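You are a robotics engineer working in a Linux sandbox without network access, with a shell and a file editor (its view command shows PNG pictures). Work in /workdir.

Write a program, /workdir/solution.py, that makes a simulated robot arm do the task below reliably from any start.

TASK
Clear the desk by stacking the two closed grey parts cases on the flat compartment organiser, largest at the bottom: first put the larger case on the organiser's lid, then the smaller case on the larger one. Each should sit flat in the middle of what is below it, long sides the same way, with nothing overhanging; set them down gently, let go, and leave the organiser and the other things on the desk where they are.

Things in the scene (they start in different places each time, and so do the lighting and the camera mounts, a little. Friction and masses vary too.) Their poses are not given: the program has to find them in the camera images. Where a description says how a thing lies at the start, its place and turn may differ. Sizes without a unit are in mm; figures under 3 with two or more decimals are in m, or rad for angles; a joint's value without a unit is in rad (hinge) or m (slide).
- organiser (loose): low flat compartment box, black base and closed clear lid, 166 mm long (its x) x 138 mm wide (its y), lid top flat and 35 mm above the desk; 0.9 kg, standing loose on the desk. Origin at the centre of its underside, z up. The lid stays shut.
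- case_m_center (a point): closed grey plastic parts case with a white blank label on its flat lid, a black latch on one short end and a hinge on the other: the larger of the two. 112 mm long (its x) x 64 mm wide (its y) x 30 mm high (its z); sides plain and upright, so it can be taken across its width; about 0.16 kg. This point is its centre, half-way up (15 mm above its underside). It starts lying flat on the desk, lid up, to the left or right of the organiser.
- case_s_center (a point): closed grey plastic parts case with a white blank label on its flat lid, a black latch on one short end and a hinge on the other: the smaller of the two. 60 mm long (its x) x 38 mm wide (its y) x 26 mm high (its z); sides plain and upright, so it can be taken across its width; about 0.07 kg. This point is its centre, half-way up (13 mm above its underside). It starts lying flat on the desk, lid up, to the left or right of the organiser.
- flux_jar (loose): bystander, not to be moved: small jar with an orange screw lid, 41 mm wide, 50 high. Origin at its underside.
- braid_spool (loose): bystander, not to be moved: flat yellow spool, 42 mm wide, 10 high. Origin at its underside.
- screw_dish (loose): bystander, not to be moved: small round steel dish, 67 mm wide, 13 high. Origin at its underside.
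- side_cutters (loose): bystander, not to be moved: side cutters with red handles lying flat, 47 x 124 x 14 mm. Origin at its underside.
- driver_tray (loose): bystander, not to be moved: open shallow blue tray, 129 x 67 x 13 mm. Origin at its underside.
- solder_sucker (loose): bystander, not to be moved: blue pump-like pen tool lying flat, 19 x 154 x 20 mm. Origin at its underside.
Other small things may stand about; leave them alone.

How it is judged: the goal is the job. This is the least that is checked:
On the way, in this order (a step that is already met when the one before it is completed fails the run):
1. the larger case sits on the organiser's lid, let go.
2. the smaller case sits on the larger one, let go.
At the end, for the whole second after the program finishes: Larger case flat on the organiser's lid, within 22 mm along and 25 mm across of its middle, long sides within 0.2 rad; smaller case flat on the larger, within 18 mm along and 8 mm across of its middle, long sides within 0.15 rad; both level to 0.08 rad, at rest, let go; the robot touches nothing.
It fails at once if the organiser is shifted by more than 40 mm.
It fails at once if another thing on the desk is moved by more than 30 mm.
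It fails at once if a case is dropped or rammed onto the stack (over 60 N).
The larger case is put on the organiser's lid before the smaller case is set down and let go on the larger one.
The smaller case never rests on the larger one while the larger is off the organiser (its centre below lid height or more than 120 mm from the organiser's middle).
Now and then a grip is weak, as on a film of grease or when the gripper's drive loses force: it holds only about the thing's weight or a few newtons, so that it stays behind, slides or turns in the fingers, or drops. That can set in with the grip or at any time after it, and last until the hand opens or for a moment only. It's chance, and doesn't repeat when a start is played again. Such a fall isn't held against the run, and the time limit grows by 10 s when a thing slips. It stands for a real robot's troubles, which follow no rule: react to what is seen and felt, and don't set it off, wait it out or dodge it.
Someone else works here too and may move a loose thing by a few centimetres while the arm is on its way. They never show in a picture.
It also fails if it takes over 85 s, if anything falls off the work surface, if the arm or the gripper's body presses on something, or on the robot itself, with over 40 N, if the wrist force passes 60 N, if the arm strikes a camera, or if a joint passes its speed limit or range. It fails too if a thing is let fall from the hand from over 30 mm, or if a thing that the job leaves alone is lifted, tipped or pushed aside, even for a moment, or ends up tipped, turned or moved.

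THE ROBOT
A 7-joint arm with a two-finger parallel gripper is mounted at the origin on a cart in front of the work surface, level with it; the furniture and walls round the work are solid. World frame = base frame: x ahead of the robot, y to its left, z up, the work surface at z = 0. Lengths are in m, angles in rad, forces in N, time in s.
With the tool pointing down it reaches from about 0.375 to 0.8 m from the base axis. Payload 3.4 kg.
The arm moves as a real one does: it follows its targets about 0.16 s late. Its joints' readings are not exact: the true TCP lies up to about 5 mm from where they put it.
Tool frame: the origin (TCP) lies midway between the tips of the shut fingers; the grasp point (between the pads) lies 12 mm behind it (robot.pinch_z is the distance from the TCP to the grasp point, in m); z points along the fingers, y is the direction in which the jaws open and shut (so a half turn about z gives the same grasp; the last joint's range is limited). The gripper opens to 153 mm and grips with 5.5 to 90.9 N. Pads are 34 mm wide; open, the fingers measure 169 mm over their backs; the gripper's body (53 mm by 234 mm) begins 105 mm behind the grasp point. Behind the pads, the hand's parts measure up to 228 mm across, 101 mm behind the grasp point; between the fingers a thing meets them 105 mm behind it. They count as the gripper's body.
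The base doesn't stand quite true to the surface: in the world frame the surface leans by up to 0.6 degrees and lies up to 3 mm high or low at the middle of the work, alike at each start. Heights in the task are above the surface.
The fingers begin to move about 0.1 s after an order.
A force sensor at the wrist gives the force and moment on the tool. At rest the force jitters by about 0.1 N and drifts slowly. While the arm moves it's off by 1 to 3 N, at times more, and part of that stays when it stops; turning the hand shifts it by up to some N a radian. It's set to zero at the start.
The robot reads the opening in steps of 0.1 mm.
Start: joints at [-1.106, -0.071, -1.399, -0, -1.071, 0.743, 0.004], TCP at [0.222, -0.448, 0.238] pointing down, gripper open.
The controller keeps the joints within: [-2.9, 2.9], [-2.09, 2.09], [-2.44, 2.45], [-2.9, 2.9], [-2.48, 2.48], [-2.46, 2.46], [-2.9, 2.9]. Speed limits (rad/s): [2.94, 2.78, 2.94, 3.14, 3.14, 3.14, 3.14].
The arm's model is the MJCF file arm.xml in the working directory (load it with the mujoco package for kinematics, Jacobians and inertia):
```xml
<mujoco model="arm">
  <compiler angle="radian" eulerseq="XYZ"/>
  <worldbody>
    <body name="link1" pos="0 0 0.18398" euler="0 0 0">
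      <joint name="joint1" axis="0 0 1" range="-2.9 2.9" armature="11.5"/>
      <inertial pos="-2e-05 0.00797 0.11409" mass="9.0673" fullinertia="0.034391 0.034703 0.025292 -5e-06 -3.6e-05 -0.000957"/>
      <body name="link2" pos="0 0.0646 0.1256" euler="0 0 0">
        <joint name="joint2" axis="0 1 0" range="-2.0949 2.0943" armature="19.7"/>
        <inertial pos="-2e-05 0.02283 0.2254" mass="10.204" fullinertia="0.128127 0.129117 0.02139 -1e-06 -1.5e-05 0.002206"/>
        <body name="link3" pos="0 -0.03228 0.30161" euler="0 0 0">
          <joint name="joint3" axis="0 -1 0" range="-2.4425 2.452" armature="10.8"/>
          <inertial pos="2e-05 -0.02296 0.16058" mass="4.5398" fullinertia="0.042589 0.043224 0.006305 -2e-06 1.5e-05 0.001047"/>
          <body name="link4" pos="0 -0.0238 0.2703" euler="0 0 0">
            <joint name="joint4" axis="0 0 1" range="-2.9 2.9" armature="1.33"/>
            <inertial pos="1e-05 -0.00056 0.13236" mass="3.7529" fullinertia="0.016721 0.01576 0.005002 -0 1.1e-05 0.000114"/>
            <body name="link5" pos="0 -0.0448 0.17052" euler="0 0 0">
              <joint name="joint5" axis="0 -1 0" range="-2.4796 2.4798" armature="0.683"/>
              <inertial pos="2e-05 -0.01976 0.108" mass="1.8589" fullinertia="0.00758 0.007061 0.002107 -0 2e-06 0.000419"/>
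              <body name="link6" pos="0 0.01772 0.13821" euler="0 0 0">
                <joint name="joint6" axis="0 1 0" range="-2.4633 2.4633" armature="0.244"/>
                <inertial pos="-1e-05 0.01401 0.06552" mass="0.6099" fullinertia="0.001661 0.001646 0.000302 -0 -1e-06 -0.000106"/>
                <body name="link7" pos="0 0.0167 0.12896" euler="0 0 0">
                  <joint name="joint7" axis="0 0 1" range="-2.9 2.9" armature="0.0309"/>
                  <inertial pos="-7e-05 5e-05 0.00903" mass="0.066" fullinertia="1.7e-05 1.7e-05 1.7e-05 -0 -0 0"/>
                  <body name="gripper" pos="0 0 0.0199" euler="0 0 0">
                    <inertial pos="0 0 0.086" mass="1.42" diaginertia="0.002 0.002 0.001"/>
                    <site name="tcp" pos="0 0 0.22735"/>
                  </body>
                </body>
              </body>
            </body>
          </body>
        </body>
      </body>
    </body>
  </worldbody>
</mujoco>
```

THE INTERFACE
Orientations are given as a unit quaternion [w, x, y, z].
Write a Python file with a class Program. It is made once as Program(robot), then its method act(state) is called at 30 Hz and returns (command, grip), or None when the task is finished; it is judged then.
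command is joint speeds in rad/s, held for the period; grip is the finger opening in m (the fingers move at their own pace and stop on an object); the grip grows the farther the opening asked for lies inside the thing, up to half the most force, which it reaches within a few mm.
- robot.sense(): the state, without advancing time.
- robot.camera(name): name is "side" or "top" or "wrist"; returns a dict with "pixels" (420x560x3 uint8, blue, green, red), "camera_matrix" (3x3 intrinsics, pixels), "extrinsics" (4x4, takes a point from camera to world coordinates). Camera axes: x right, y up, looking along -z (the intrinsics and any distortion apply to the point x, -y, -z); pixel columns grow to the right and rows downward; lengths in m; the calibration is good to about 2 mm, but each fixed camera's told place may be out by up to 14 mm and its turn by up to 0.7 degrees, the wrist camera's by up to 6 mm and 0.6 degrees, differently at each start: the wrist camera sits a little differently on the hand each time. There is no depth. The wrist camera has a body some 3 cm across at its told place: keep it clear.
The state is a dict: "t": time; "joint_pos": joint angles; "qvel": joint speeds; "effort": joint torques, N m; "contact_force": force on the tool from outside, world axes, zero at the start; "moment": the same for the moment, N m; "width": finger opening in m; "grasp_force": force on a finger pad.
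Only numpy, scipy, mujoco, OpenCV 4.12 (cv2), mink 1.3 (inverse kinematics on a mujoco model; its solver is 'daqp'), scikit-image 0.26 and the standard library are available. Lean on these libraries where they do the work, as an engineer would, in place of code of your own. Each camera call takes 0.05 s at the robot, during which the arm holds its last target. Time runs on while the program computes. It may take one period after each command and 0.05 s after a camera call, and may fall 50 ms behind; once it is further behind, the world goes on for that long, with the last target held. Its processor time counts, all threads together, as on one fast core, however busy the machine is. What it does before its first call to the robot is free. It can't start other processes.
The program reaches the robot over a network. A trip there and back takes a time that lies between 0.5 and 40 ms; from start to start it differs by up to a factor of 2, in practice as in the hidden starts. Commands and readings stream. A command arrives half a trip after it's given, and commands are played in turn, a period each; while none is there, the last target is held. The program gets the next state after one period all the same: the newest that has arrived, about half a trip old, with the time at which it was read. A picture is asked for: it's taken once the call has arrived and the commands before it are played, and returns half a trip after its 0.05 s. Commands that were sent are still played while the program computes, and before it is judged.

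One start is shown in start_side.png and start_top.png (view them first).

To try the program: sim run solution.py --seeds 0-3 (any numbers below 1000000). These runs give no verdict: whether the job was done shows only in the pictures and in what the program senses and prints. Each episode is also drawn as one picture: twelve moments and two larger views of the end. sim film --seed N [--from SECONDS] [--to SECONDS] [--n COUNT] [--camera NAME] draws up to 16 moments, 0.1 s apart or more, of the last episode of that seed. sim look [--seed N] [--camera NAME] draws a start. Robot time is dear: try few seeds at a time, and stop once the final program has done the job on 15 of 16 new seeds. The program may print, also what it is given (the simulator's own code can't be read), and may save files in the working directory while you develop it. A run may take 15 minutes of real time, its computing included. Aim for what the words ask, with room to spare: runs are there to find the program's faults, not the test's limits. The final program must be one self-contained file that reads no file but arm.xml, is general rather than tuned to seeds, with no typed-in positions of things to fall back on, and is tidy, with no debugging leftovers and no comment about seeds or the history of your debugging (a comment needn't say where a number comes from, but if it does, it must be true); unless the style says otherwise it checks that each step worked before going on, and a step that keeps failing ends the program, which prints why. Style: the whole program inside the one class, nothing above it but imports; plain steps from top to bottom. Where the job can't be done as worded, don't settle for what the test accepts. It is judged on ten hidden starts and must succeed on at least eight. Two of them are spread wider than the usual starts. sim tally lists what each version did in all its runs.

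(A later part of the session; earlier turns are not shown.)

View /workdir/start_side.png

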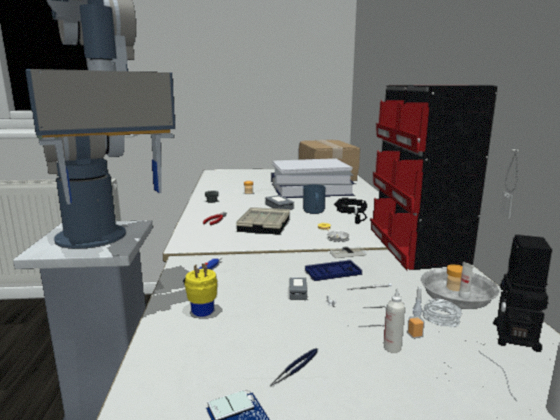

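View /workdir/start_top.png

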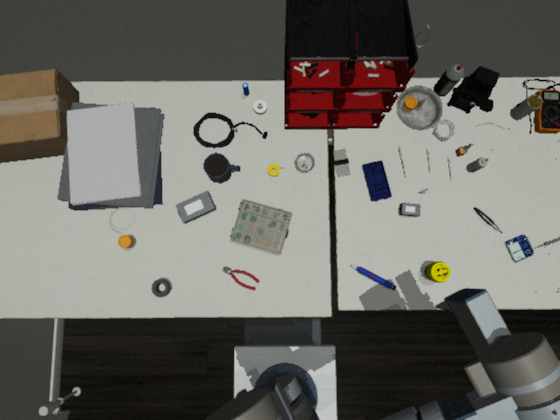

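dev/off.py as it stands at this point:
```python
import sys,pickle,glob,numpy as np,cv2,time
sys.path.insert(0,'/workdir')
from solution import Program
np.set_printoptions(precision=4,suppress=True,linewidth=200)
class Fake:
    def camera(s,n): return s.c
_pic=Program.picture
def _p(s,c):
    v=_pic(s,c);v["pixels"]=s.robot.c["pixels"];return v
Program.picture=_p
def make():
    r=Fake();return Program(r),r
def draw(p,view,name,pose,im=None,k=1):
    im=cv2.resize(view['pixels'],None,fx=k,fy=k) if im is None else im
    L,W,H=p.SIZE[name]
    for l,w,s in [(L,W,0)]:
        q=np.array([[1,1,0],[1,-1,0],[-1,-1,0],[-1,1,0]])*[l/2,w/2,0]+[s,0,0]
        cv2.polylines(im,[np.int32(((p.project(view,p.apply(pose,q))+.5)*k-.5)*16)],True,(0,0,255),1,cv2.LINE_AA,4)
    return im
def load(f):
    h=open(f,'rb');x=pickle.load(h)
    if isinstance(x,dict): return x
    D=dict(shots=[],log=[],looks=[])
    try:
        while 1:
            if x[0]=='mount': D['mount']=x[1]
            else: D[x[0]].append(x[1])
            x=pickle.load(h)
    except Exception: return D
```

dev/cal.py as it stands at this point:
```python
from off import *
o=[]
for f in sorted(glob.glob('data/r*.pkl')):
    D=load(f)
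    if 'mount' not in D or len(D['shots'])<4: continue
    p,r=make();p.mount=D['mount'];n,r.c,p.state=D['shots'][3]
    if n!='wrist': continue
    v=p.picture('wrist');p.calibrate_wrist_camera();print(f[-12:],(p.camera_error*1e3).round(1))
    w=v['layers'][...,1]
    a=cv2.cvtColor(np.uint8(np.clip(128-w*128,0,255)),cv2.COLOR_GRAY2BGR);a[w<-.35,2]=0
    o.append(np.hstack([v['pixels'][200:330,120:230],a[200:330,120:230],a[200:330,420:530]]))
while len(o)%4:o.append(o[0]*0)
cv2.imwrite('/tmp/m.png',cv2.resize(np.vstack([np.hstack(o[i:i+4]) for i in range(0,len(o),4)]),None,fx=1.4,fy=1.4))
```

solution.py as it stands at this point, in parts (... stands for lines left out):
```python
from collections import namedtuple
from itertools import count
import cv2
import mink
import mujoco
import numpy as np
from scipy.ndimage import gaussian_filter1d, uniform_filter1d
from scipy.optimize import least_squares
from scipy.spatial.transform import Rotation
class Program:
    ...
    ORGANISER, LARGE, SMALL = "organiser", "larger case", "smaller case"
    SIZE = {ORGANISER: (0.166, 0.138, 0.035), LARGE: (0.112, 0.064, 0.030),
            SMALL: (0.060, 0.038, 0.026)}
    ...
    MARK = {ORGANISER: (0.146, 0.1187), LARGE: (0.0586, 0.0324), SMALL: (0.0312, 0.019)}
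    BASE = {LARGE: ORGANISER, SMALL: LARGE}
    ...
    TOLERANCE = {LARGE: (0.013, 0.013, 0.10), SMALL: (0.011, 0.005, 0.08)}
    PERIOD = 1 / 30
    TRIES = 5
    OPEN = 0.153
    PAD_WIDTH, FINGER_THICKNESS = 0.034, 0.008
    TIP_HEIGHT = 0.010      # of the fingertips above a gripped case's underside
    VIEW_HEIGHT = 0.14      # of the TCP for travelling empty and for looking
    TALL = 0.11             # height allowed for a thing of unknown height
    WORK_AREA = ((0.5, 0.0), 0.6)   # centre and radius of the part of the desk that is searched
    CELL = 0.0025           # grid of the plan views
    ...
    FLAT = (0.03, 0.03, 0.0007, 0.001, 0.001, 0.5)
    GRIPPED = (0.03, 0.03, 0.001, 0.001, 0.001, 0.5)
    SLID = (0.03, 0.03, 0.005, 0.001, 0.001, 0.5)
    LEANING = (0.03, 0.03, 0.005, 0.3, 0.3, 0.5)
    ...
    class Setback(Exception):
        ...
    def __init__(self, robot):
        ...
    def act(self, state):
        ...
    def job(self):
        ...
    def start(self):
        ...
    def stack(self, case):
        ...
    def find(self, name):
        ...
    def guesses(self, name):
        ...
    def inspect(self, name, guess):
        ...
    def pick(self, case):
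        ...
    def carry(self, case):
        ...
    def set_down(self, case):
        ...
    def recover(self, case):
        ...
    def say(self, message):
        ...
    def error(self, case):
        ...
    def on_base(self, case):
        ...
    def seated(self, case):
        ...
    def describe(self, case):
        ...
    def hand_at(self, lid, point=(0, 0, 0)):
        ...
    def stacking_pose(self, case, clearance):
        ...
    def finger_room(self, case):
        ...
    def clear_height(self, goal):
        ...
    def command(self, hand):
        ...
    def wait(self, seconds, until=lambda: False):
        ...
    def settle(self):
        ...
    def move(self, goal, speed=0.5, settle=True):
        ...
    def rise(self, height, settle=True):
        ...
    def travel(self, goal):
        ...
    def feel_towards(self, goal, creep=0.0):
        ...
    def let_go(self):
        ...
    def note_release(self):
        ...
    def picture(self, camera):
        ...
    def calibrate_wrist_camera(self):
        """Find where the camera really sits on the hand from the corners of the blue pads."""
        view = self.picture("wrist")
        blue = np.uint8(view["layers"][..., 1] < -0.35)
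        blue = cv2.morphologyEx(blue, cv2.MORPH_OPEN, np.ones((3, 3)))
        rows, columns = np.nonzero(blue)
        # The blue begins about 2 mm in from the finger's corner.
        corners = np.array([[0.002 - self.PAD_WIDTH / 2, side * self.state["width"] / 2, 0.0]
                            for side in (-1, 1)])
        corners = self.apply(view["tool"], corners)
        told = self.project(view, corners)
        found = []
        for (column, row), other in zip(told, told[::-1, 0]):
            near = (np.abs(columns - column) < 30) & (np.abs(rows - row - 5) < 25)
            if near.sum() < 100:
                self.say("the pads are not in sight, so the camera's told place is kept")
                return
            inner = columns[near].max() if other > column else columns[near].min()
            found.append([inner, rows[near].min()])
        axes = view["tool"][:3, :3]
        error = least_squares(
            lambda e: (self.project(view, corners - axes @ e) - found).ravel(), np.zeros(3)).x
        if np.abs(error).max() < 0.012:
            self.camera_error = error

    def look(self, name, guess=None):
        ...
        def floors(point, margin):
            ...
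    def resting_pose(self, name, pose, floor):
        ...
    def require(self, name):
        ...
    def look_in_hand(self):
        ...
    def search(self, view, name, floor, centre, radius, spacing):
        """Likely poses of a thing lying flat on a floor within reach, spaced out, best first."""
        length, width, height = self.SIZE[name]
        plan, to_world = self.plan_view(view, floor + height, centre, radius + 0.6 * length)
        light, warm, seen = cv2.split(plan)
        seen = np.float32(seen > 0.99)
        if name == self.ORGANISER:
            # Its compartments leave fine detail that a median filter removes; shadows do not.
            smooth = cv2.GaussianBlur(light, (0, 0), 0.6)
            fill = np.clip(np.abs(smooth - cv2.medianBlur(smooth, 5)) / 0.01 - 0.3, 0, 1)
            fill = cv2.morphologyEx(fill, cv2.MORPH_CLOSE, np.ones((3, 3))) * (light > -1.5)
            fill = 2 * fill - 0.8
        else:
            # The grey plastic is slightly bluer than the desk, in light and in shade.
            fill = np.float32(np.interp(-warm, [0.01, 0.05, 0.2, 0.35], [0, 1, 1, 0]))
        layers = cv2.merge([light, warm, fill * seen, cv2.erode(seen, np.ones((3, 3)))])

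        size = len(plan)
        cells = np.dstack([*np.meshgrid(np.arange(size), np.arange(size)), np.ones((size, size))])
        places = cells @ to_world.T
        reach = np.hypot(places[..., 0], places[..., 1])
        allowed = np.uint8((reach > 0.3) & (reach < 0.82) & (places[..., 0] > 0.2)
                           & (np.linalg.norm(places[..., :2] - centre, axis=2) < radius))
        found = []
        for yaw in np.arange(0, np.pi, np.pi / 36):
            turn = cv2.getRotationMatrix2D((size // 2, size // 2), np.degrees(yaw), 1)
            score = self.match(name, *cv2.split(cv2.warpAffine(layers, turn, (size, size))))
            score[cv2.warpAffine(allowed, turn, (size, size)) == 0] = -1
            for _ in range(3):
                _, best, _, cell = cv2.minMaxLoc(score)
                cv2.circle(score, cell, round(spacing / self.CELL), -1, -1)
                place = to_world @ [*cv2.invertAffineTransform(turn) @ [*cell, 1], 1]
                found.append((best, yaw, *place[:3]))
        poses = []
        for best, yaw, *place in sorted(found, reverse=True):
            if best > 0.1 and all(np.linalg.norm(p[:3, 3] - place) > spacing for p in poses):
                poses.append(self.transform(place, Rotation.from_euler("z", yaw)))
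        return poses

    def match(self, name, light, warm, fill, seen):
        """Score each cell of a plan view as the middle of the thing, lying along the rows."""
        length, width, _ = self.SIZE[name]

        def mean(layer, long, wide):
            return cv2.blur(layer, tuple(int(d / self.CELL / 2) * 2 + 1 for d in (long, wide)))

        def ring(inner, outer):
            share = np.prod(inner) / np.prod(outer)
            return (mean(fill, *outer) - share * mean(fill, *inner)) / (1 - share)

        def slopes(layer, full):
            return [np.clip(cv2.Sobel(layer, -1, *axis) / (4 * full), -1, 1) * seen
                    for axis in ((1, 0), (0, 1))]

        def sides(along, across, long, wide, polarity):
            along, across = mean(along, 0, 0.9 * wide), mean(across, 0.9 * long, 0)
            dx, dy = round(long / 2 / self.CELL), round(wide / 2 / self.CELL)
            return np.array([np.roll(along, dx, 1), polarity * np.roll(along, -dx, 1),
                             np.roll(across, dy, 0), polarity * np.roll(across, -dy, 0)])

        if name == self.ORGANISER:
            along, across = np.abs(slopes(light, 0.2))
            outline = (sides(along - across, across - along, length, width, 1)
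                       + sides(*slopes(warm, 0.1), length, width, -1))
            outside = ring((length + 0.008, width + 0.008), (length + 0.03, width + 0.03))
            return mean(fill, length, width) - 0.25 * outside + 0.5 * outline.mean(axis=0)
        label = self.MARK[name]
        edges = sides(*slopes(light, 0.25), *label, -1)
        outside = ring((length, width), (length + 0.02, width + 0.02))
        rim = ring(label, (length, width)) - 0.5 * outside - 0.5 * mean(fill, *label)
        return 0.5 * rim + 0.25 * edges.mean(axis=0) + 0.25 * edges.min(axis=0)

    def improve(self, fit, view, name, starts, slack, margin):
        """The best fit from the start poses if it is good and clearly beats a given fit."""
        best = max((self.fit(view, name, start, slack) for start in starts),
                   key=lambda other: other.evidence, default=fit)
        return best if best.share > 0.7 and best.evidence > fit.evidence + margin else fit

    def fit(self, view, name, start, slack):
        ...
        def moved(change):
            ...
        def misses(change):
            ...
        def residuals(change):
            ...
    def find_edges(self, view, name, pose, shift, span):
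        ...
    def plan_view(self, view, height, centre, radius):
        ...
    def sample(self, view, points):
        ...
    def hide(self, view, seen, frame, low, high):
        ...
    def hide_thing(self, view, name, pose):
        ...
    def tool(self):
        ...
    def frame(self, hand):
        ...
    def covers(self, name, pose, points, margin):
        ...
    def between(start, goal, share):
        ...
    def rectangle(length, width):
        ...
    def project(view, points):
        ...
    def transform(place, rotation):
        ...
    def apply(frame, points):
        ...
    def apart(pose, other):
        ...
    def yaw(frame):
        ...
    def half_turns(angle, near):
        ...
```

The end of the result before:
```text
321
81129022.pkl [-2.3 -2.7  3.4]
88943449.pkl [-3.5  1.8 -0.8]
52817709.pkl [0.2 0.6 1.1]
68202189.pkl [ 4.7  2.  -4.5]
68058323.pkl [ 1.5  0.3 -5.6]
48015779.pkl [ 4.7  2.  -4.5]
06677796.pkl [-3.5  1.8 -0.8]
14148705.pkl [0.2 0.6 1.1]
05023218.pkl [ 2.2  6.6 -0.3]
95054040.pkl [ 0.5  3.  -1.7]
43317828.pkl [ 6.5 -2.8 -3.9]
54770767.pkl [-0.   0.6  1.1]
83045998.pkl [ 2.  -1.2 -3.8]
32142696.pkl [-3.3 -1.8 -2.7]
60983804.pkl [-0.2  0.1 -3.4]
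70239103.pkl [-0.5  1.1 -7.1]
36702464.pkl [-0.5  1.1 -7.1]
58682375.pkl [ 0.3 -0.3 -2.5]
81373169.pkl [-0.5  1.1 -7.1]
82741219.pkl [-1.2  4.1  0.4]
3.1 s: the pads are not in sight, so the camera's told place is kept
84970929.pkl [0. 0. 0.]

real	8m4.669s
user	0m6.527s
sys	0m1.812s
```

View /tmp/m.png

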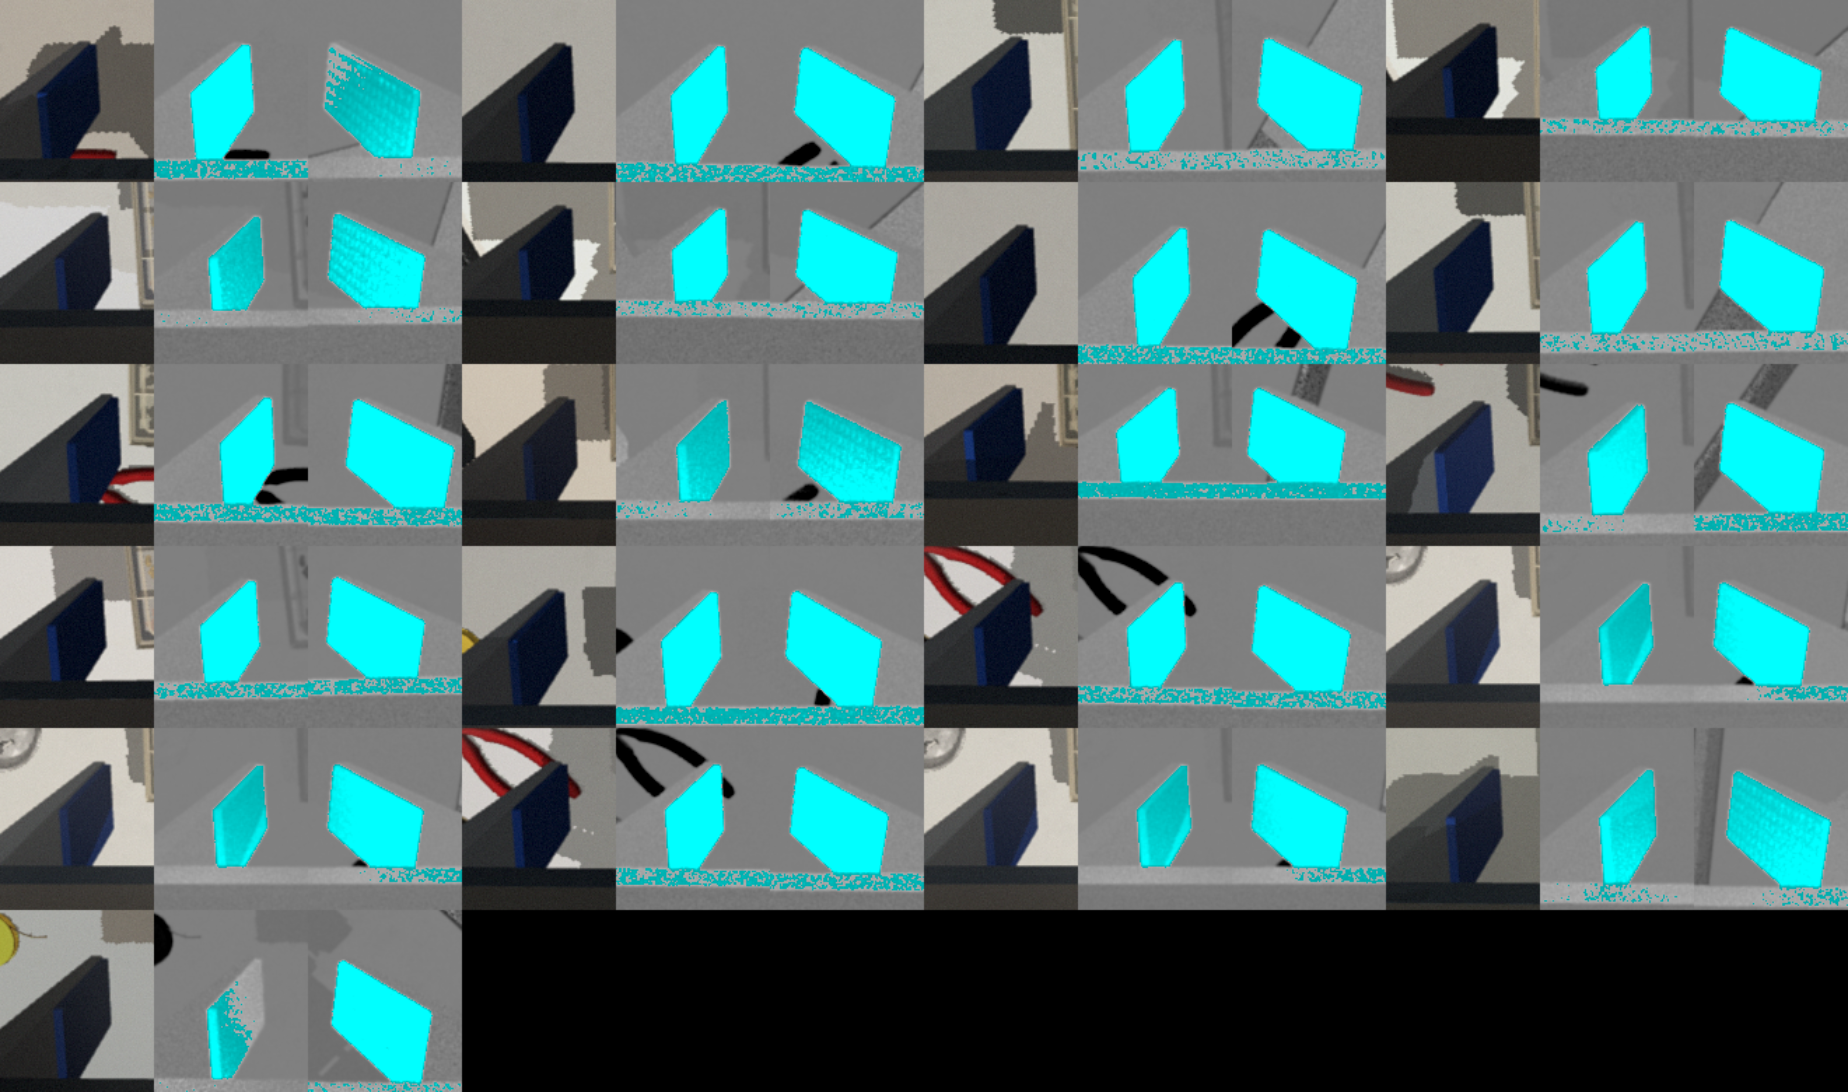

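```bash
cd /workdir && cat dev/ed.py; cat > dev/top3.py <<'E'
from off import *
import os
from multiprocessing import Pool
c=pickle.load(open(sorted(glob.glob('data/p*.pkl'))[0],'rb'))['top']
S=sorted(int(os.path.basename(f)[:-4]) for f in glob.glob('data/top/*.png'))
def run(s):
    p,r=make();c['pixels']=cv2.imread(f'data/top/{s}.png');r.c=c;v=p.picture('top')
    return s,{n:p.search(v,n,0,*p.WORK_AREA,.06)[:6] for n in p.SIZE}
if __name__=='__main__':
    with Pool() as P: R=dict(P.map(run,S))
    pickle.dump(R,open(sys.argv[1],'wb'))
E
nproc; time python dev/top3.py /tmp/old.pkl
```

```text
s=open('/workdir/solution.py').read()
def between(a,b,new):
    global s
    i=s.index(a);j=s.index(b,i);s=s[:i]+new+s[j:]
def rep(a,b):
    global s
    assert s.count(a)==1,(a,s.count(a));s=s.replace(a,b)
def save(): open('/workdir/solution.py','w').write(s)
4

real	2m31.387s
user	9m24.619s
sys	0m9.396s
```

```bash
cd /workdir && cat > /tmp/e.py <<'E'
exec(open('/workdir/dev/ed.py').read())
between('        light, warm, seen = cv2.split(plan)\n','        size = len(plan)','''        light, warm, seen = cv2.split(plan)
        seen = np.float32(seen > 0.99)
        if name == self.ORGANISER:
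            # Its compartments leave fine detail that a median filter removes; shadows do not.
            smooth = cv2.GaussianBlur(light, (0, 0), 0.6)
            detail = np.clip(np.abs(smooth - cv2.medianBlur(smooth, 5)) / 0.01 - 0.3, 0, 1)
            detail = cv2.morphologyEx(detail, cv2.MORPH_CLOSE, np.ones((3, 3))) * (light > -1.5)
            fills = [2 * detail - 0.8]
        else:
            # The grey plastic is bluer than the desk, even in shade; in glare it is only darker.
            fills = [np.interp(-warm, [0.01, 0.05, 0.2, 0.35], [0, 1, 1, 0]),
                     np.interp(-light, [0.05, 0.2, 0.9, 1.3], [0, 1, 1, 0]) * (np.abs(warm) < 0.2)]
        layers = [light, warm, cv2.erode(seen, np.ones((3, 3))), *(np.float32(fills) * seen)]

''')
rep('''            score = self.match(name, *cv2.split(cv2.warpAffine(layers, turn, (size, size))))
''','''            turned = [cv2.warpAffine(layer, turn, (size, size)) for layer in layers]
            score = self.match(name, *turned)
''')
rep('def match(self, name, light, warm, fill, seen):','def match(self, name, light, warm, seen, *fills):')
rep('def ring(inner, outer):','def ring(fill, inner, outer):')
between('            outside = ring((length + 0.008','    def improve','''            outside = ring(*fills, (length + 0.008, width + 0.008), (length + 0.03, width + 0.03))
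            return mean(*fills, length, width) - 0.25 * outside + 0.5 * outline.mean(axis=0)
        label = self.MARK[name]
        edges = sides(*slopes(light, 0.25), *label, -1)
        rims = [ring(fill, label, (length, width)) - 0.5 * mean(fill, *label)
                - 0.5 * ring(fill, (length, width), (length + 0.02, width + 0.02))
                for fill in fills]
        return 0.5 * np.maximum(*rims) + 0.25 * edges.mean(axis=0) + 0.25 * edges.min(axis=0)

''')
between('        blue = np.uint8(view["layers"][..., 1] < -0.35)','        # The blue begins','''        blueness = cv2.medianBlur(-view["layers"][..., 1], 3)
        rows, columns = np.indices(blueness.shape)
''')
between('            if near.sum() < 100:','        axes = view["tool"]','''            # Glare can pale a pad, so each is cut out at a level that suits its own blueness.
            level = min(0.55 * np.percentile(blueness[near], 92), 0.35)
            pad = cv2.morphologyEx(np.uint8(near & (blueness > level)), cv2.MORPH_OPEN,
                                   np.ones((3, 3))) > 0
            if level < 0.12 or pad.sum() < 100:
                self.say("the pads are not in sight, so the camera's told place is kept")
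                return
            inner = columns[pad].max() if other > column else columns[pad].min()
            found.append([inner, rows[pad].min()])
''')
save()
E
python /tmp/e.py; python dev/cal.py; time python dev/top3.py /tmp/new.pkl
cat > dev/cmp.py <<'E'
import pickle,numpy as np,sys
A=pickle.load(open(sys.argv[1],'rb'));B=pickle.load(open(sys.argv[2],'rb'))
for s in A:
    for n in A[s]:
        a,b=A[s][n],B[s][n]
        if not a or not b: print(s,n,len(a),len(b));continue
        if np.linalg.norm(a[0][:2,3]-b[0][:2,3])>.012:
            print(s,n,'old top in new rank',[i for i,g in enumerate(b) if np.linalg.norm(g[:2,3]-a[0][:2,3])<.012],'new top in old rank',[i for i,g in enumerate(a) if np.linalg.norm(g[:2,3]-b[0][:2,3])<.012])
E
python dev/cmp.py /tmp/old.pkl /tmp/new.pkl
```

```text
81129022.pkl [-1.8 -3.4  0.6]
88943449.pkl [-3.5  1.8 -0.8]
52817709.pkl [0.5 0.2 1.9]
68202189.pkl [ 4.7  2.  -4.5]
68058323.pkl [ 1.5  0.3 -5.6]
48015779.pkl [ 4.7  2.  -4.5]
06677796.pkl [-3.5  1.8 -0.8]
14148705.pkl [0.5 0.2 1.9]
05023218.pkl [ 2.2  6.6 -0.3]
95054040.pkl [ 0.8  3.  -1.8]
43317828.pkl [ 6.5 -2.8 -3.9]
54770767.pkl [-0.   0.6  1.1]
83045998.pkl [ 2.2 -1.6 -2.9]
32142696.pkl [-3.3 -1.8 -2.7]
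60983804.pkl [-0.  -0.3 -2.5]
70239103.pkl [-0.5  1.1 -7.1]
36702464.pkl [-0.2  1.1 -7.1]
58682375.pkl [ 0.3 -0.3 -2.5]
81373169.pkl [-0.2  1.1 -7.1]
82741219.pkl [-1.   4.3  1.3]
84970929.pkl [-4.7  1.2 -0.6]
5 smaller case old top in new rank [2] new top in old rank [2]
302 smaller case old top in new rank [3] new top in old rank [2]
1124 smaller case old top in new rank [1] new top in old rank [1]
1166 smaller case old top in new rank [2] new top in old rank [1]

real	3m33.278s
user	13m18.085s
sys	0m11.338s
```

```bash
cd /workdir && cat > dev/mont.py <<'E'
from off import *
c=pickle.load(open(sorted(glob.glob('data/p*.pkl'))[0],'rb'))['top'];p,r=make();R=pickle.load(open(sys.argv[1],'rb'))
o=[]
for s in (5,302,1124,1166):
    c['pixels']=cv2.imread(f'data/top/{s}.png');r.c=c;v=p.picture('top');im=cv2.resize(c['pixels'],None,fx=2,fy=2)
    for i,g in enumerate(R[s][p.SMALL][:4]):
        draw(p,v,p.SMALL,g,im,2);cv2.putText(im,str(i),tuple(int(x) for x in p.project(v,g[:3,3])*2+15),0,.7,(255,0,0),2)
    o.append(im[200:660,150:1000])
cv2.imwrite('/tmp/a.png',np.vstack([np.hstack(o[:2]),np.hstack(o[2:])]))
# crops of the best candidates
o=[]
for s in [k for k in R if k>=302]:
    c['pixels']=cv2.imread(f'data/top/{s}.png');r.c=c;v=p.picture('top');row=[]
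    for n,h in zip(p.SIZE,(.12,.08,.05)):
        g=R[s][n][0];u=np.linspace(-h,h,52);P=p.apply(g,np.stack([*np.meshgrid(u,u),np.zeros((52,52))],-1))
        row.append(cv2.remap(c['pixels'],np.float32(p.project(v,P)),None,cv2.INTER_LINEAR))
    o.append(np.hstack(row))
while len(o)%12:o.append(o[0]*0)
cv2.imwrite('/tmp/b.png',np.vstack([np.hstack(o[i:i+12]) for i in range(0,len(o),12)]))
E
python dev/mont.py /tmp/new.pkl
```

View /tmp/a.png

View /tmp/b.png

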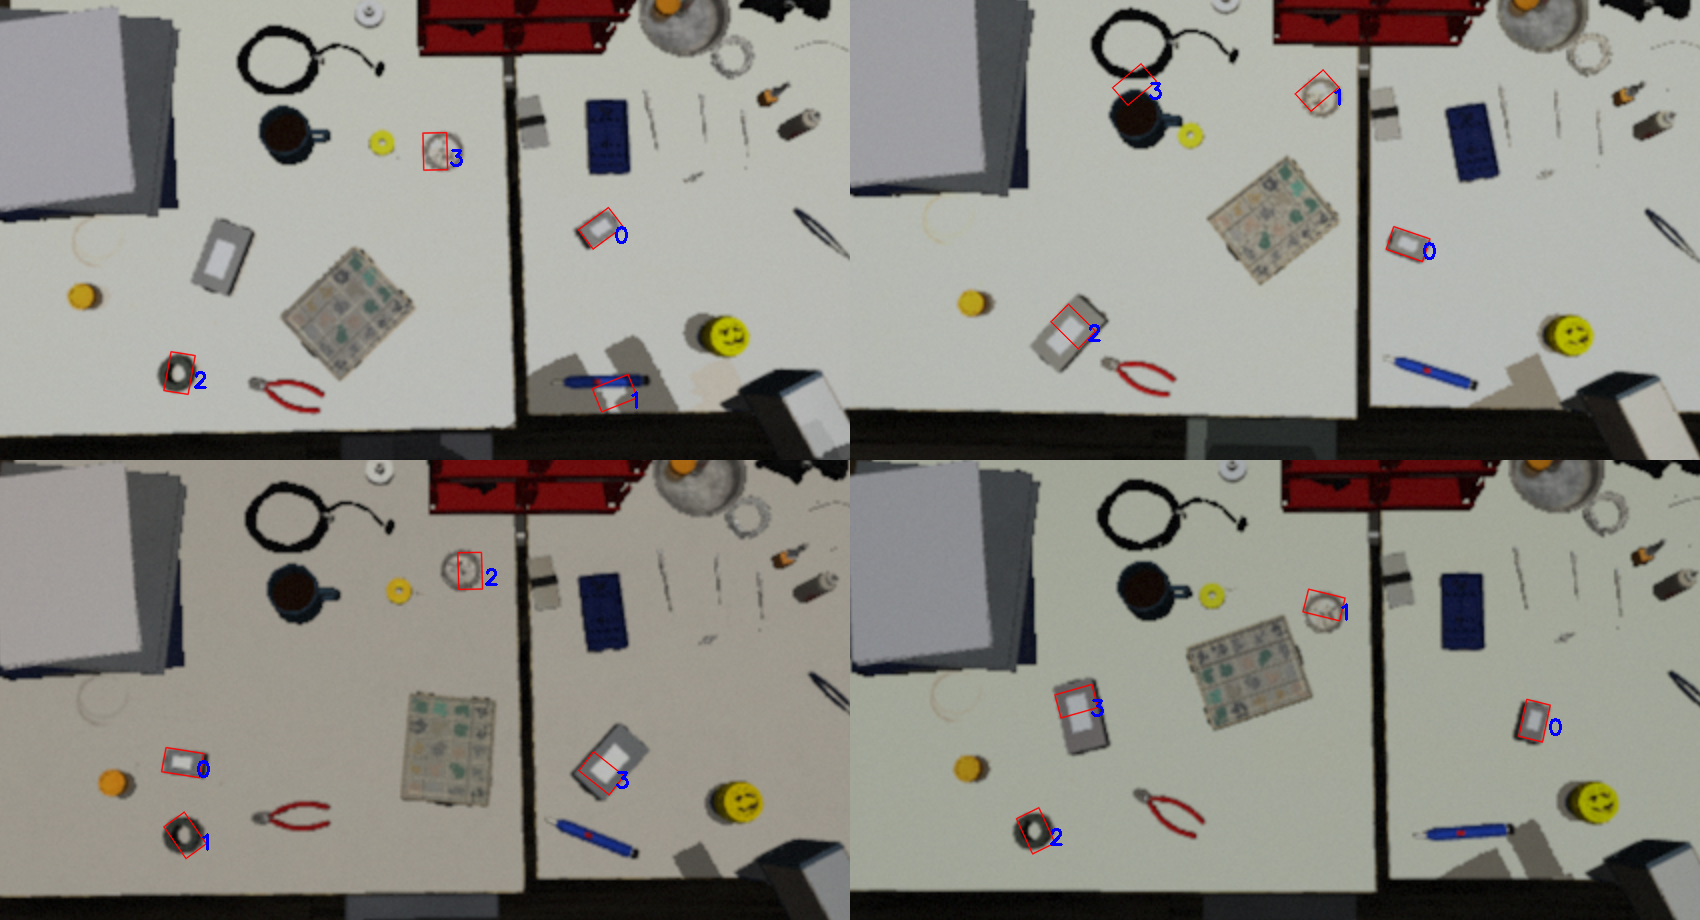

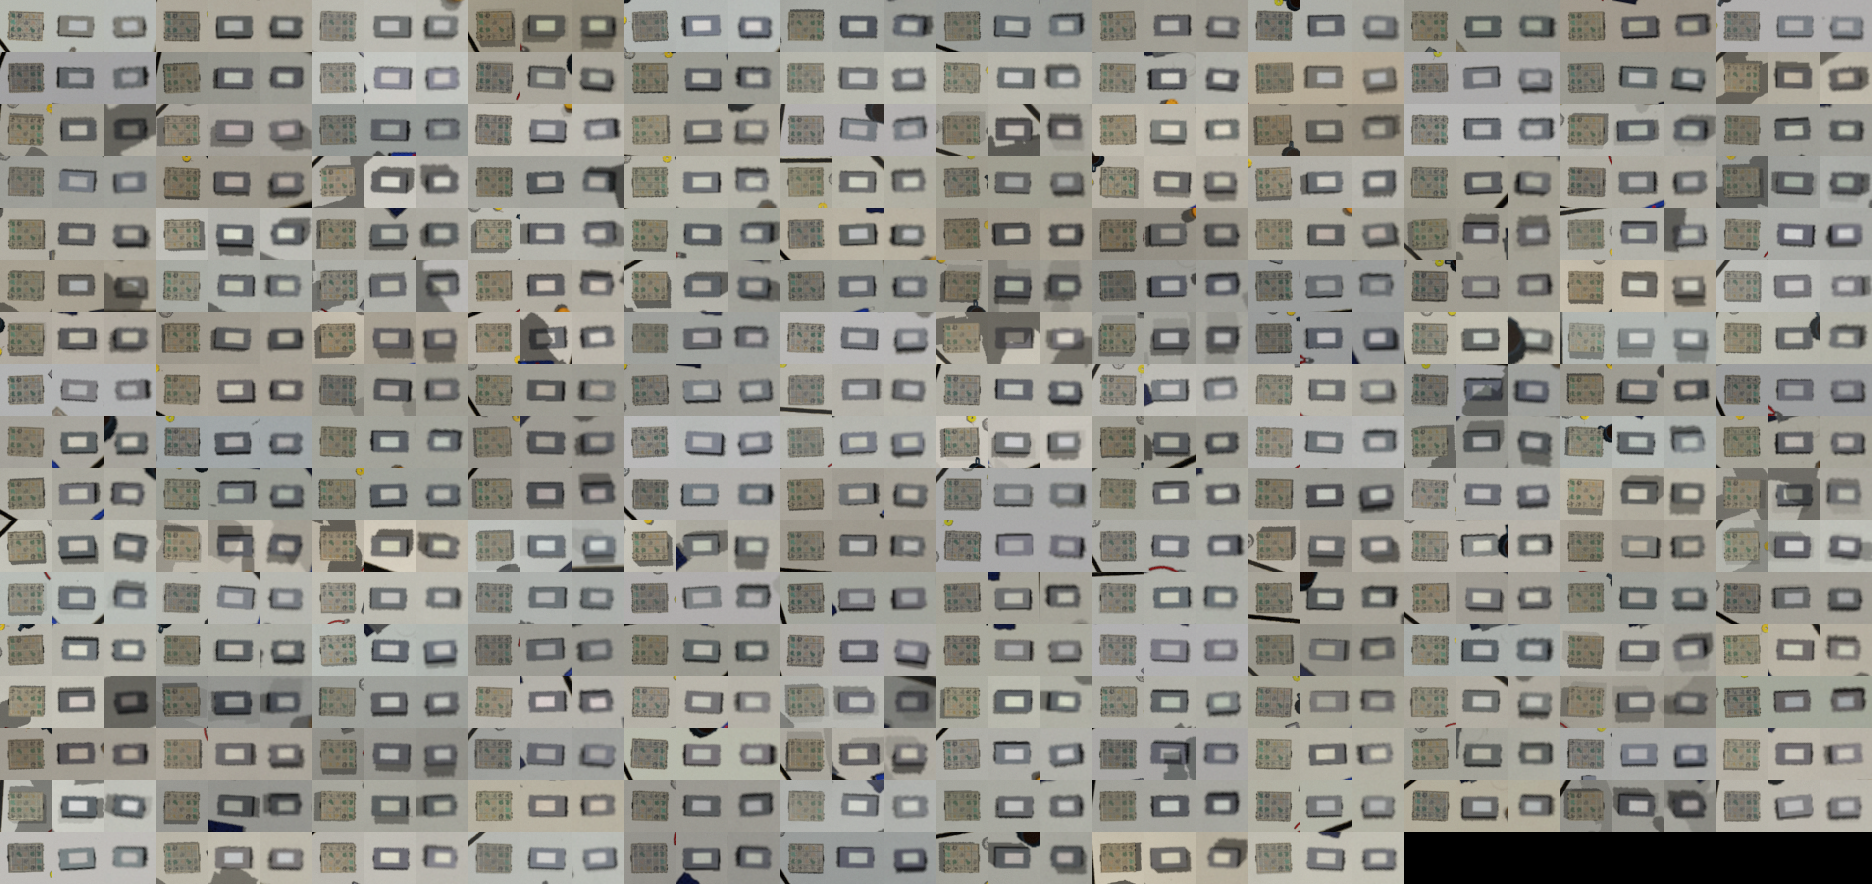

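```bash
cd /workdir && cat > dev/noise.py <<'E'
from off import *
rng=np.random.default_rng(0)
for f in sys.argv[1:]:
  D=load(f);p,r=make();p.mount=D['mount'];print(f)
  for L in D['looks']:
    if L['kind']!='look' or not L['ok'] or L['name']!=p.ORGANISER or L['args']: continue
    n,c,p.state=D['shots'][L['shot']];B=L['before'];out=[]
    for k in range(8):
        p.pose=dict(B['pose']);p.held=B['held'];p.in_hand=B['in_hand'];p.camera_error=B['camera_error']
        T=p.pose[L['name']].copy();T[:2,3]+=rng.normal(0,.002,2);p.pose[L['name']]=T
        r.c=dict(c,pixels=np.uint8(np.clip(c['pixels']+rng.normal(0,1.5,c['pixels'].shape),0,255)))
        ok=p.look(L['name']);d=np.linalg.inv(B['pose'][L['name']])@p.pose[L['name']]
        out.append('%s%.0f,%.0f'%('' if ok else 'X',d[0,3]*1e3,d[1,3]*1e3))
    print(' ',L['shot'],B['held'],out)
E
python dev/noise.py data/r1799221102582741219.pkl data/r1799221102584970929.pkl data/r17992199*.pkl data/r17992197*.pkl
```

```text
data/r1799221102582741219.pkl
  4 None ['1,4', '1,4', '1,4', '1,4', '1,4', '1,4', '1,4', '1,4']
  10 larger case ['-1,1', '-1,1', '-1,1', '-1,1', '-1,1', '-1,1', '1,1', '1,1']
  12 None ['-1,-1', '-1,-1', '-1,-1', '-1,-1', '-1,-1', '-1,-1', '-1,-1', '-1,-1']
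  19 smaller case ['X-7,0', 'X2,-0', 'X0,-3', '-0,1', 'X-1,1', '-0,1', 'X3,0', '-0,1']
  22 None ['0,-1', '0,-1', '0,-1', '0,-1', '0,-1', '0,-1', '0,-1', '0,-1']
data/r1799221102584970929.pkl
  4 None ['0,-0', '0,0', '0,0', '-0,0', '0,-0', '-0,0', '-0,0', '0,0']
  10 larger case ['-1,-0', '-1,-0', '-1,-0', '-2,-0', '-1,-0', '-1,-0', '-1,-0', '-1,-0']
  12 None ['1,0', '1,0', '1,0', '1,0', '1,0', '1,0', '1,0', '1,0']
data/r1799219972983045998.pkl
  4 None ['3,1', '3,1', '3,1', '3,1', '3,1', '3,1', '3,1', '3,1']
  10 larger case ['-1,-1', '-1,-1', '-2,-1', '-1,-1', '-1,-1', '-1,-1', '-1,-1', '-1,-1']
  12 None ['1,1', '1,1', '1,1', '1,1', '1,1', '1,1', '1,1', '1,1']
  19 smaller case ['-2,0', '-1,0', '-1,1', '-1,0', '-2,0', '-1,0', '-1,0', '-1,1']
  22 None ['1,-0', '1,-0', '1,-0', '1,-0', '1,-0', '1,-0', '1,-0', '1,-0']
data/r1799219973032142696.pkl
  4 None ['-2,2', '-2,2', '-2,2', '-2,2', '-2,2', '-2,2', '-2,2', '-2,2']
  10 larger case ['-1,0', '-1,0', '-1,0', '-1,0', '-1,0', '-1,0', '-1,0', '-1,0']
  12 None ['2,0', '2,0', '2,0', '2,0', '2,0', '2,0', '2,0', '2,0']
  19 smaller case ['-2,0', '-2,0', '-2,0', '-2,0', '-2,0', '-2,0', '-2,0', '-2,0']
  22 None ['2,-0', '2,-0', '2,-0', '2,-0', '2,-0', '2,-0', '2,-0', '2,-0']
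data/r1799219973060983804.pkl
  4 None ['-0,-0', '-0,-0', '-0,-0', '-0,-0', '-0,-0', '-0,-0', '-0,-0', '-0,-0']
  10 larger case ['-1,0', '-1,0', '1,0', '-1,0', '-1,0', '-1,0', '-1,0', '-1,0']
  12 None ['0,-1', '0,-1', '0,-1', '0,-1', '0,-1', '0,-1', '0,-1', '0,-1']
  19 smaller case ['-0,0', '-0,0', '-0,0', '-0,0', '-0,0', '-0,0', '-0,0', '-0,0']
  22 None ['0,-0', '0,-0', '0,-0', '0,-0', '0,-0', '0,-0', '0,-0', '0,-0']
data/r1799219973070239103.pkl
  4 None ['-0,-1', '-0,-1', '-0,-1', '-0,-1', '-1,-1', '-1,-1', '-0,-1', '-0,-1']
  10 larger case ['-0,1', '-1,1', '-0,1', '-0,1', '-0,1', '-0,1', '-0,1', '-0,1']
  12 larger case ['33,0', '33,0', '33,0', '33,1', '33,1', '33,1', '33,1', '33,1']
  14 None ['36,-1', '36,-1', '36,-1', '36,-1', '36,-1', '36,-1', '36,-1', '36,-1']
  19 larger case ['22,-1', '22,-0', '22,-0', '22,-0', '22,-1', '22,-0', '22,-0', '22,-0']
  21 None ['22,0', '22,0', '22,0', '22,0', '22,0', '22,0', '22,0', '22,0']
  26 larger case ['1,1', '1,0', '1,1', '1,1', '1,0', '1,0', '1,1', '1,0']
  31 None ['39,-0', '39,-0', '39,-0', '39,-0', '39,-0', '39,-0', '39,-0', '39,-0']
  36 larger case ['1,1', '1,1', '1,1', '1,1', '1,1', '1,1', '1,1', '1,1']
  41 None ['39,-0', '39,-0', '39,-0', '39,-0', '39,-0', '39,-0', '39,-0', '39,-0']
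  46 larger case ['1,1', '1,1', '1,1', '1,1', '1,1', '1,1', '1,1', '1,1']
  51 None ['39,-0', '39,-0', '39,-0', '39,-0', '39,-0', '39,-0', '39,-0', '39,-0']
data/r1799219756905023218.pkl
  4 None ['-2,7', '-2,7', '-2,7', '-2,7', '-2,7', '-2,7', '-2,7', '-2,7']
  10 larger case ['3,1', '1,1', '0,1', '1,1', '1,1', '2,1', '1,1', '0,1']
  12 None ['0,-0', '0,-0', '0,-0', '0,-0', '0,-0', '0,-0', '0,-0', '0,-0']
  19 smaller case ['1,1', '-0,0', '-0,0', '1,0', '-0,0', '-0,0', '1,0', '-0,0']
  22 None ['1,-0', '1,-0', '1,-0', '1,-0', '1,-0', '1,-0', '1,-0', '1,-0']
data/r1799219757195054040.pkl
  4 None ['-0,3', '-0,3', '-0,3', '-0,3', '-0,3', '-0,3', '-0,3', '-0,3']
  10 larger case ['2,-1', '3,-1', '2,-1', '2,-1', '3,-1', '2,-1', '2,-1', '2,-1']
  12 None ['0,0', '0,0', '0,0', '0,0', '0,0', '0,0', '0,0', '0,0']
  19 smaller case ['0,-1', '0,-1', '0,-1', '0,-1', '0,-1', '0,-1', '0,-1', '0,-1']
  22 None ['0,0', '0,0', '0,0', '0,0', '0,0', '0,0', '0,0', '0,0']
data/r1799219757243317828.pkl
  4 None ['-6,-3', '-6,-3', '-6,-3', '-6,-3', '-6,-3', '-6,-3', '-6,-3', '-6,-3']
  10 larger case ['1,0', '1,0', '1,0', '1,0', '1,0', '1,0', '1,0', '1,0']
  12 None ['-0,-0', '-0,-0', '-0,-0', '-0,-0', '-0,-0', '-0,-0', '-0,-0', '-0,-0']
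  22 smaller case ['0,0', '0,0', '0,0', '0,0', '0,0', '0,0', '0,0', '0,0']
  30 smaller case ['-0,1', '-0,1', '0,1', '-0,1', '0,1', '0,1', '0,1', '0,1']
  33 None ['2,-3', '2,-3', '2,-3', '2,-3', '2,-3', '2,-3', '2,-3', '2,-3']
data/r1799219757254770767.pkl
  4 None ['1,0', '1,0', '1,0', '1,0', '1,0', '1,0', '1,0', '1,0']
  10 larger case ['1,0', '9,0', '1,0', '1,0', '1,0', '1,0', '1,0', '1,0']
  12 None ['0,-0', '0,-0', '0,-0', '0,-0', '0,-0', '1,-0', '0,-0', '0,-0']
  22 smaller case ['2,0', '0,0', '0,0', '0,0', '0,0', '0,0', '0,0', '-0,0']
  25 None ['0,0', '0,0', '0,0', '0,0', '0,0', '0,0', '0,0', '0,0']
```

```bash
cd /workdir && cat > dev/shares.py <<'E'
from off import *
from scipy.spatial.transform import Rotation
rng=np.random.default_rng(0)
for f in sorted(glob.glob('data/r*.pkl')):
  D=load(f)
  if 'mount' not in D or not D['looks']: continue
  p,r=make();p.mount=D['mount'];S=[]
  bf=p.improve
  def b(*a,**k):
      x=bf(*a,**k);S.append(x);return x
  p.improve=b;ff=p.fit;F=[]
  def fit(*a):
      x=ff(*a);F.append(x);return x
  p.fit=fit;out=[];false=[]
  for L in D['looks'][:16]:
    if L['kind']!='look' or 'before' not in L: continue
    n,r.c,p.state=D['shots'][L['shot']];B=L['before']
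    p.pose=dict(B['pose']);p.held=B['held'];p.in_hand=B['in_hand'];p.camera_error=B['camera_error'];S.clear();F.clear()
    if L['name']==p.ORGANISER:
        p.look(L['name'],*L['args'][:1]);out.append('%s%.2f'%((B['held'] or ' ')[0],(S or F)[-1].share))
    elif L['args'] and L['name'] not in B['pose']:
        g=L['args'][0].copy();p.pose={}
        if np.linalg.norm(g[:2,3]-B['pose'][p.ORGANISER][:2,3])>.2:
            p.look(p.ORGANISER,g);false.append('%.2f'%max(x.share for x in F))
  print(f[-12:],out,'false',false)
E
python dev/shares.py
```

```text
81129022.pkl [' 0.92', ' 0.94', 'l0.92', ' 0.94'] false ['0.00', '0.00']
88943449.pkl [' 0.79', ' 0.91', 'l0.90', ' 0.86', 's0.90'] false ['0.00']
52817709.pkl [' 0.92', ' 0.92', 'l0.93', ' 0.92', 's0.93'] false ['0.33', '0.16']
68202189.pkl [' 0.91', ' 0.94', 'l0.92'] false ['0.00']
68058323.pkl [' 0.92', ' 0.93', 'l0.94', ' 0.90', 's0.78'] false ['0.37', '0.00']
48015779.pkl [' 0.95', ' 0.94', 'l0.95', ' 0.93', 's0.93'] false ['0.11', '0.05', '0.10']
06677796.pkl [' 0.88', ' 0.89', 'l0.89', ' 0.87', 's0.92'] false ['0.12']
14148705.pkl [' 0.94', ' 0.95', 'l0.94', ' 0.94', 's0.97'] false ['0.26', '0.00']
05023218.pkl [' 0.97', ' 0.97', 'l0.84', ' 0.87', 's0.89'] false ['0.17', '0.00']
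95054040.pkl [' 0.96', ' 0.96', 'l0.97', ' 0.93', 's0.96'] false ['0.22']
43317828.pkl [' 0.90', ' 0.94', 'l0.80', ' 0.88'] false ['0.00']
54770767.pkl [' 0.89', ' 0.90', 'l0.81', ' 0.86'] false ['0.13', '0.00']
83045998.pkl [' 0.95', ' 0.94', 'l0.91', ' 0.89', 's0.93'] false ['0.11', '0.00']
32142696.pkl [' 0.91', ' 0.88', 'l0.85', ' 0.89', 's0.87'] false ['0.13', '0.00']
60983804.pkl [' 0.96', ' 0.96', 'l0.97', ' 0.95', 's0.95'] false ['0.19', '0.15']
70239103.pkl [' 0.89', ' 0.91', 'l0.91', 'l0.89', ' 0.79', 'l0.78'] false ['0.00']
36702464.pkl [' 0.90', ' 0.90', 'l0.91'] false ['0.00']
58682375.pkl [' 0.96', ' 0.96', 'l0.97'] false ['0.18']
81373169.pkl [' 0.91', ' 0.90', 'l0.94', 'l0.84', ' 0.90'] false ['0.00']
82741219.pkl [' 0.78', ' 0.77', 'l0.74', ' 0.78', 's0.61'] false ['0.21', '0.00']
84970929.pkl [' 0.92', ' 0.87', 'l0.90', ' 0.89'] false ['0.00', '0.13', '0.06', '0.27', '0.00', '0.16', '0.15']
```

```bash
cd /workdir && cat > /tmp/e.py <<'E'
exec(open('/workdir/dev/ed.py').read())
rep('''        return best if best.share > 0.7 and best.evidence > fit.evidence + margin else fit
''','''        good = best.share > np.clip(fit.share + 0.2, 0.6, 0.7)
        return best if good and best.evidence > fit.evidence + margin else fit
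''')
save()
E
python /tmp/e.py; awk 'length>100{print FILENAME": "FNR}' solution.py; python dev/stress.py data/r1799221102582741219.pkl data/r1799221102584970929.pkl 2>&1 | tail -40; cat dev/stress.py
```

```text
82741219.pkl 10 organiser held larger case (0.015, 0, 0) True 6 mm [0.74 0.74]
82741219.pkl 19 organiser held smaller case (-0.032, 0, 0) False 32 mm [0.61 0.56]
82741219.pkl 19 organiser held smaller case (0, -0.033, 0) False 33 mm [0.63 0.46]
82741219.pkl 19 organiser held smaller case (0.02, 0.03, 0.3) False 36 mm [0.46 0.  ]
82741219.pkl 19 organiser held smaller case (0.015, 0, 0) False 15 mm [0.65 0.54]
82741219.pkl 19 organiser held smaller case (-0.05, 0, 0) False 50 mm [0.54 0.56]
6 104
('organiser', None) [0.76, 0.77, 0.78, 0.87, 0.89]
('larger case', None) [0.83, 0.93, 0.97]
('organiser', 'larger case') [0.74, 0.97]
('smaller case', None) [0.94]
('larger case', 'smaller case') [0.94]
('organiser', 'smaller case') [0.61]
from off import *
from scipy.spatial.transform import Rotation
rng=np.random.default_rng(0);bad=n_=0;sh={}
for f in sys.argv[1:]:
    D=load(f);p,r=make();p.mount=D['mount']
    im=p.improve;S=[]
    def b(*a,**k):
        x=im(*a,**k);S.append(x.share);return x
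    p.improve=b
    for L in D['looks'][1:]:
        if L['kind']!='look' or L['args']:continue
        n,r.c,p.state=D['shots'][L['shot']];B=L['before'];p.pose=dict(B['pose']);p.held=B['held'];p.in_hand=B['in_hand'];p.camera_error=B['camera_error'];name=L['name']
        ok=p.look(name);T=p.pose[name];sh.setdefault((name,p.held),[]).append(round(float(S[-1]),2))
        for d in [(.032,0,0),(-.032,0,0),(0,.033,0),(0,-.033,0),(.02,.03,.3),(-.04,.02,-.2),(.015,0,0),(-.05,0,0)]:
            p.pose=dict(B['pose']);p.pose[name]=T@p.transform((d[0],d[1],0),Rotation.from_euler('z',d[2]));ok=p.look(name);n_+=1
            e=np.linalg.norm(p.pose[name][:2,3]-T[:2,3])
            if not ok or e>.004: bad+=1;print(f[-12:],L['shot'],name,'held',p.held,d,ok,'%.0f mm'%(e*1e3),np.round(S[-2:],2))
print(bad,n_)
for k,v in sh.items():print(k,sorted(v))
```

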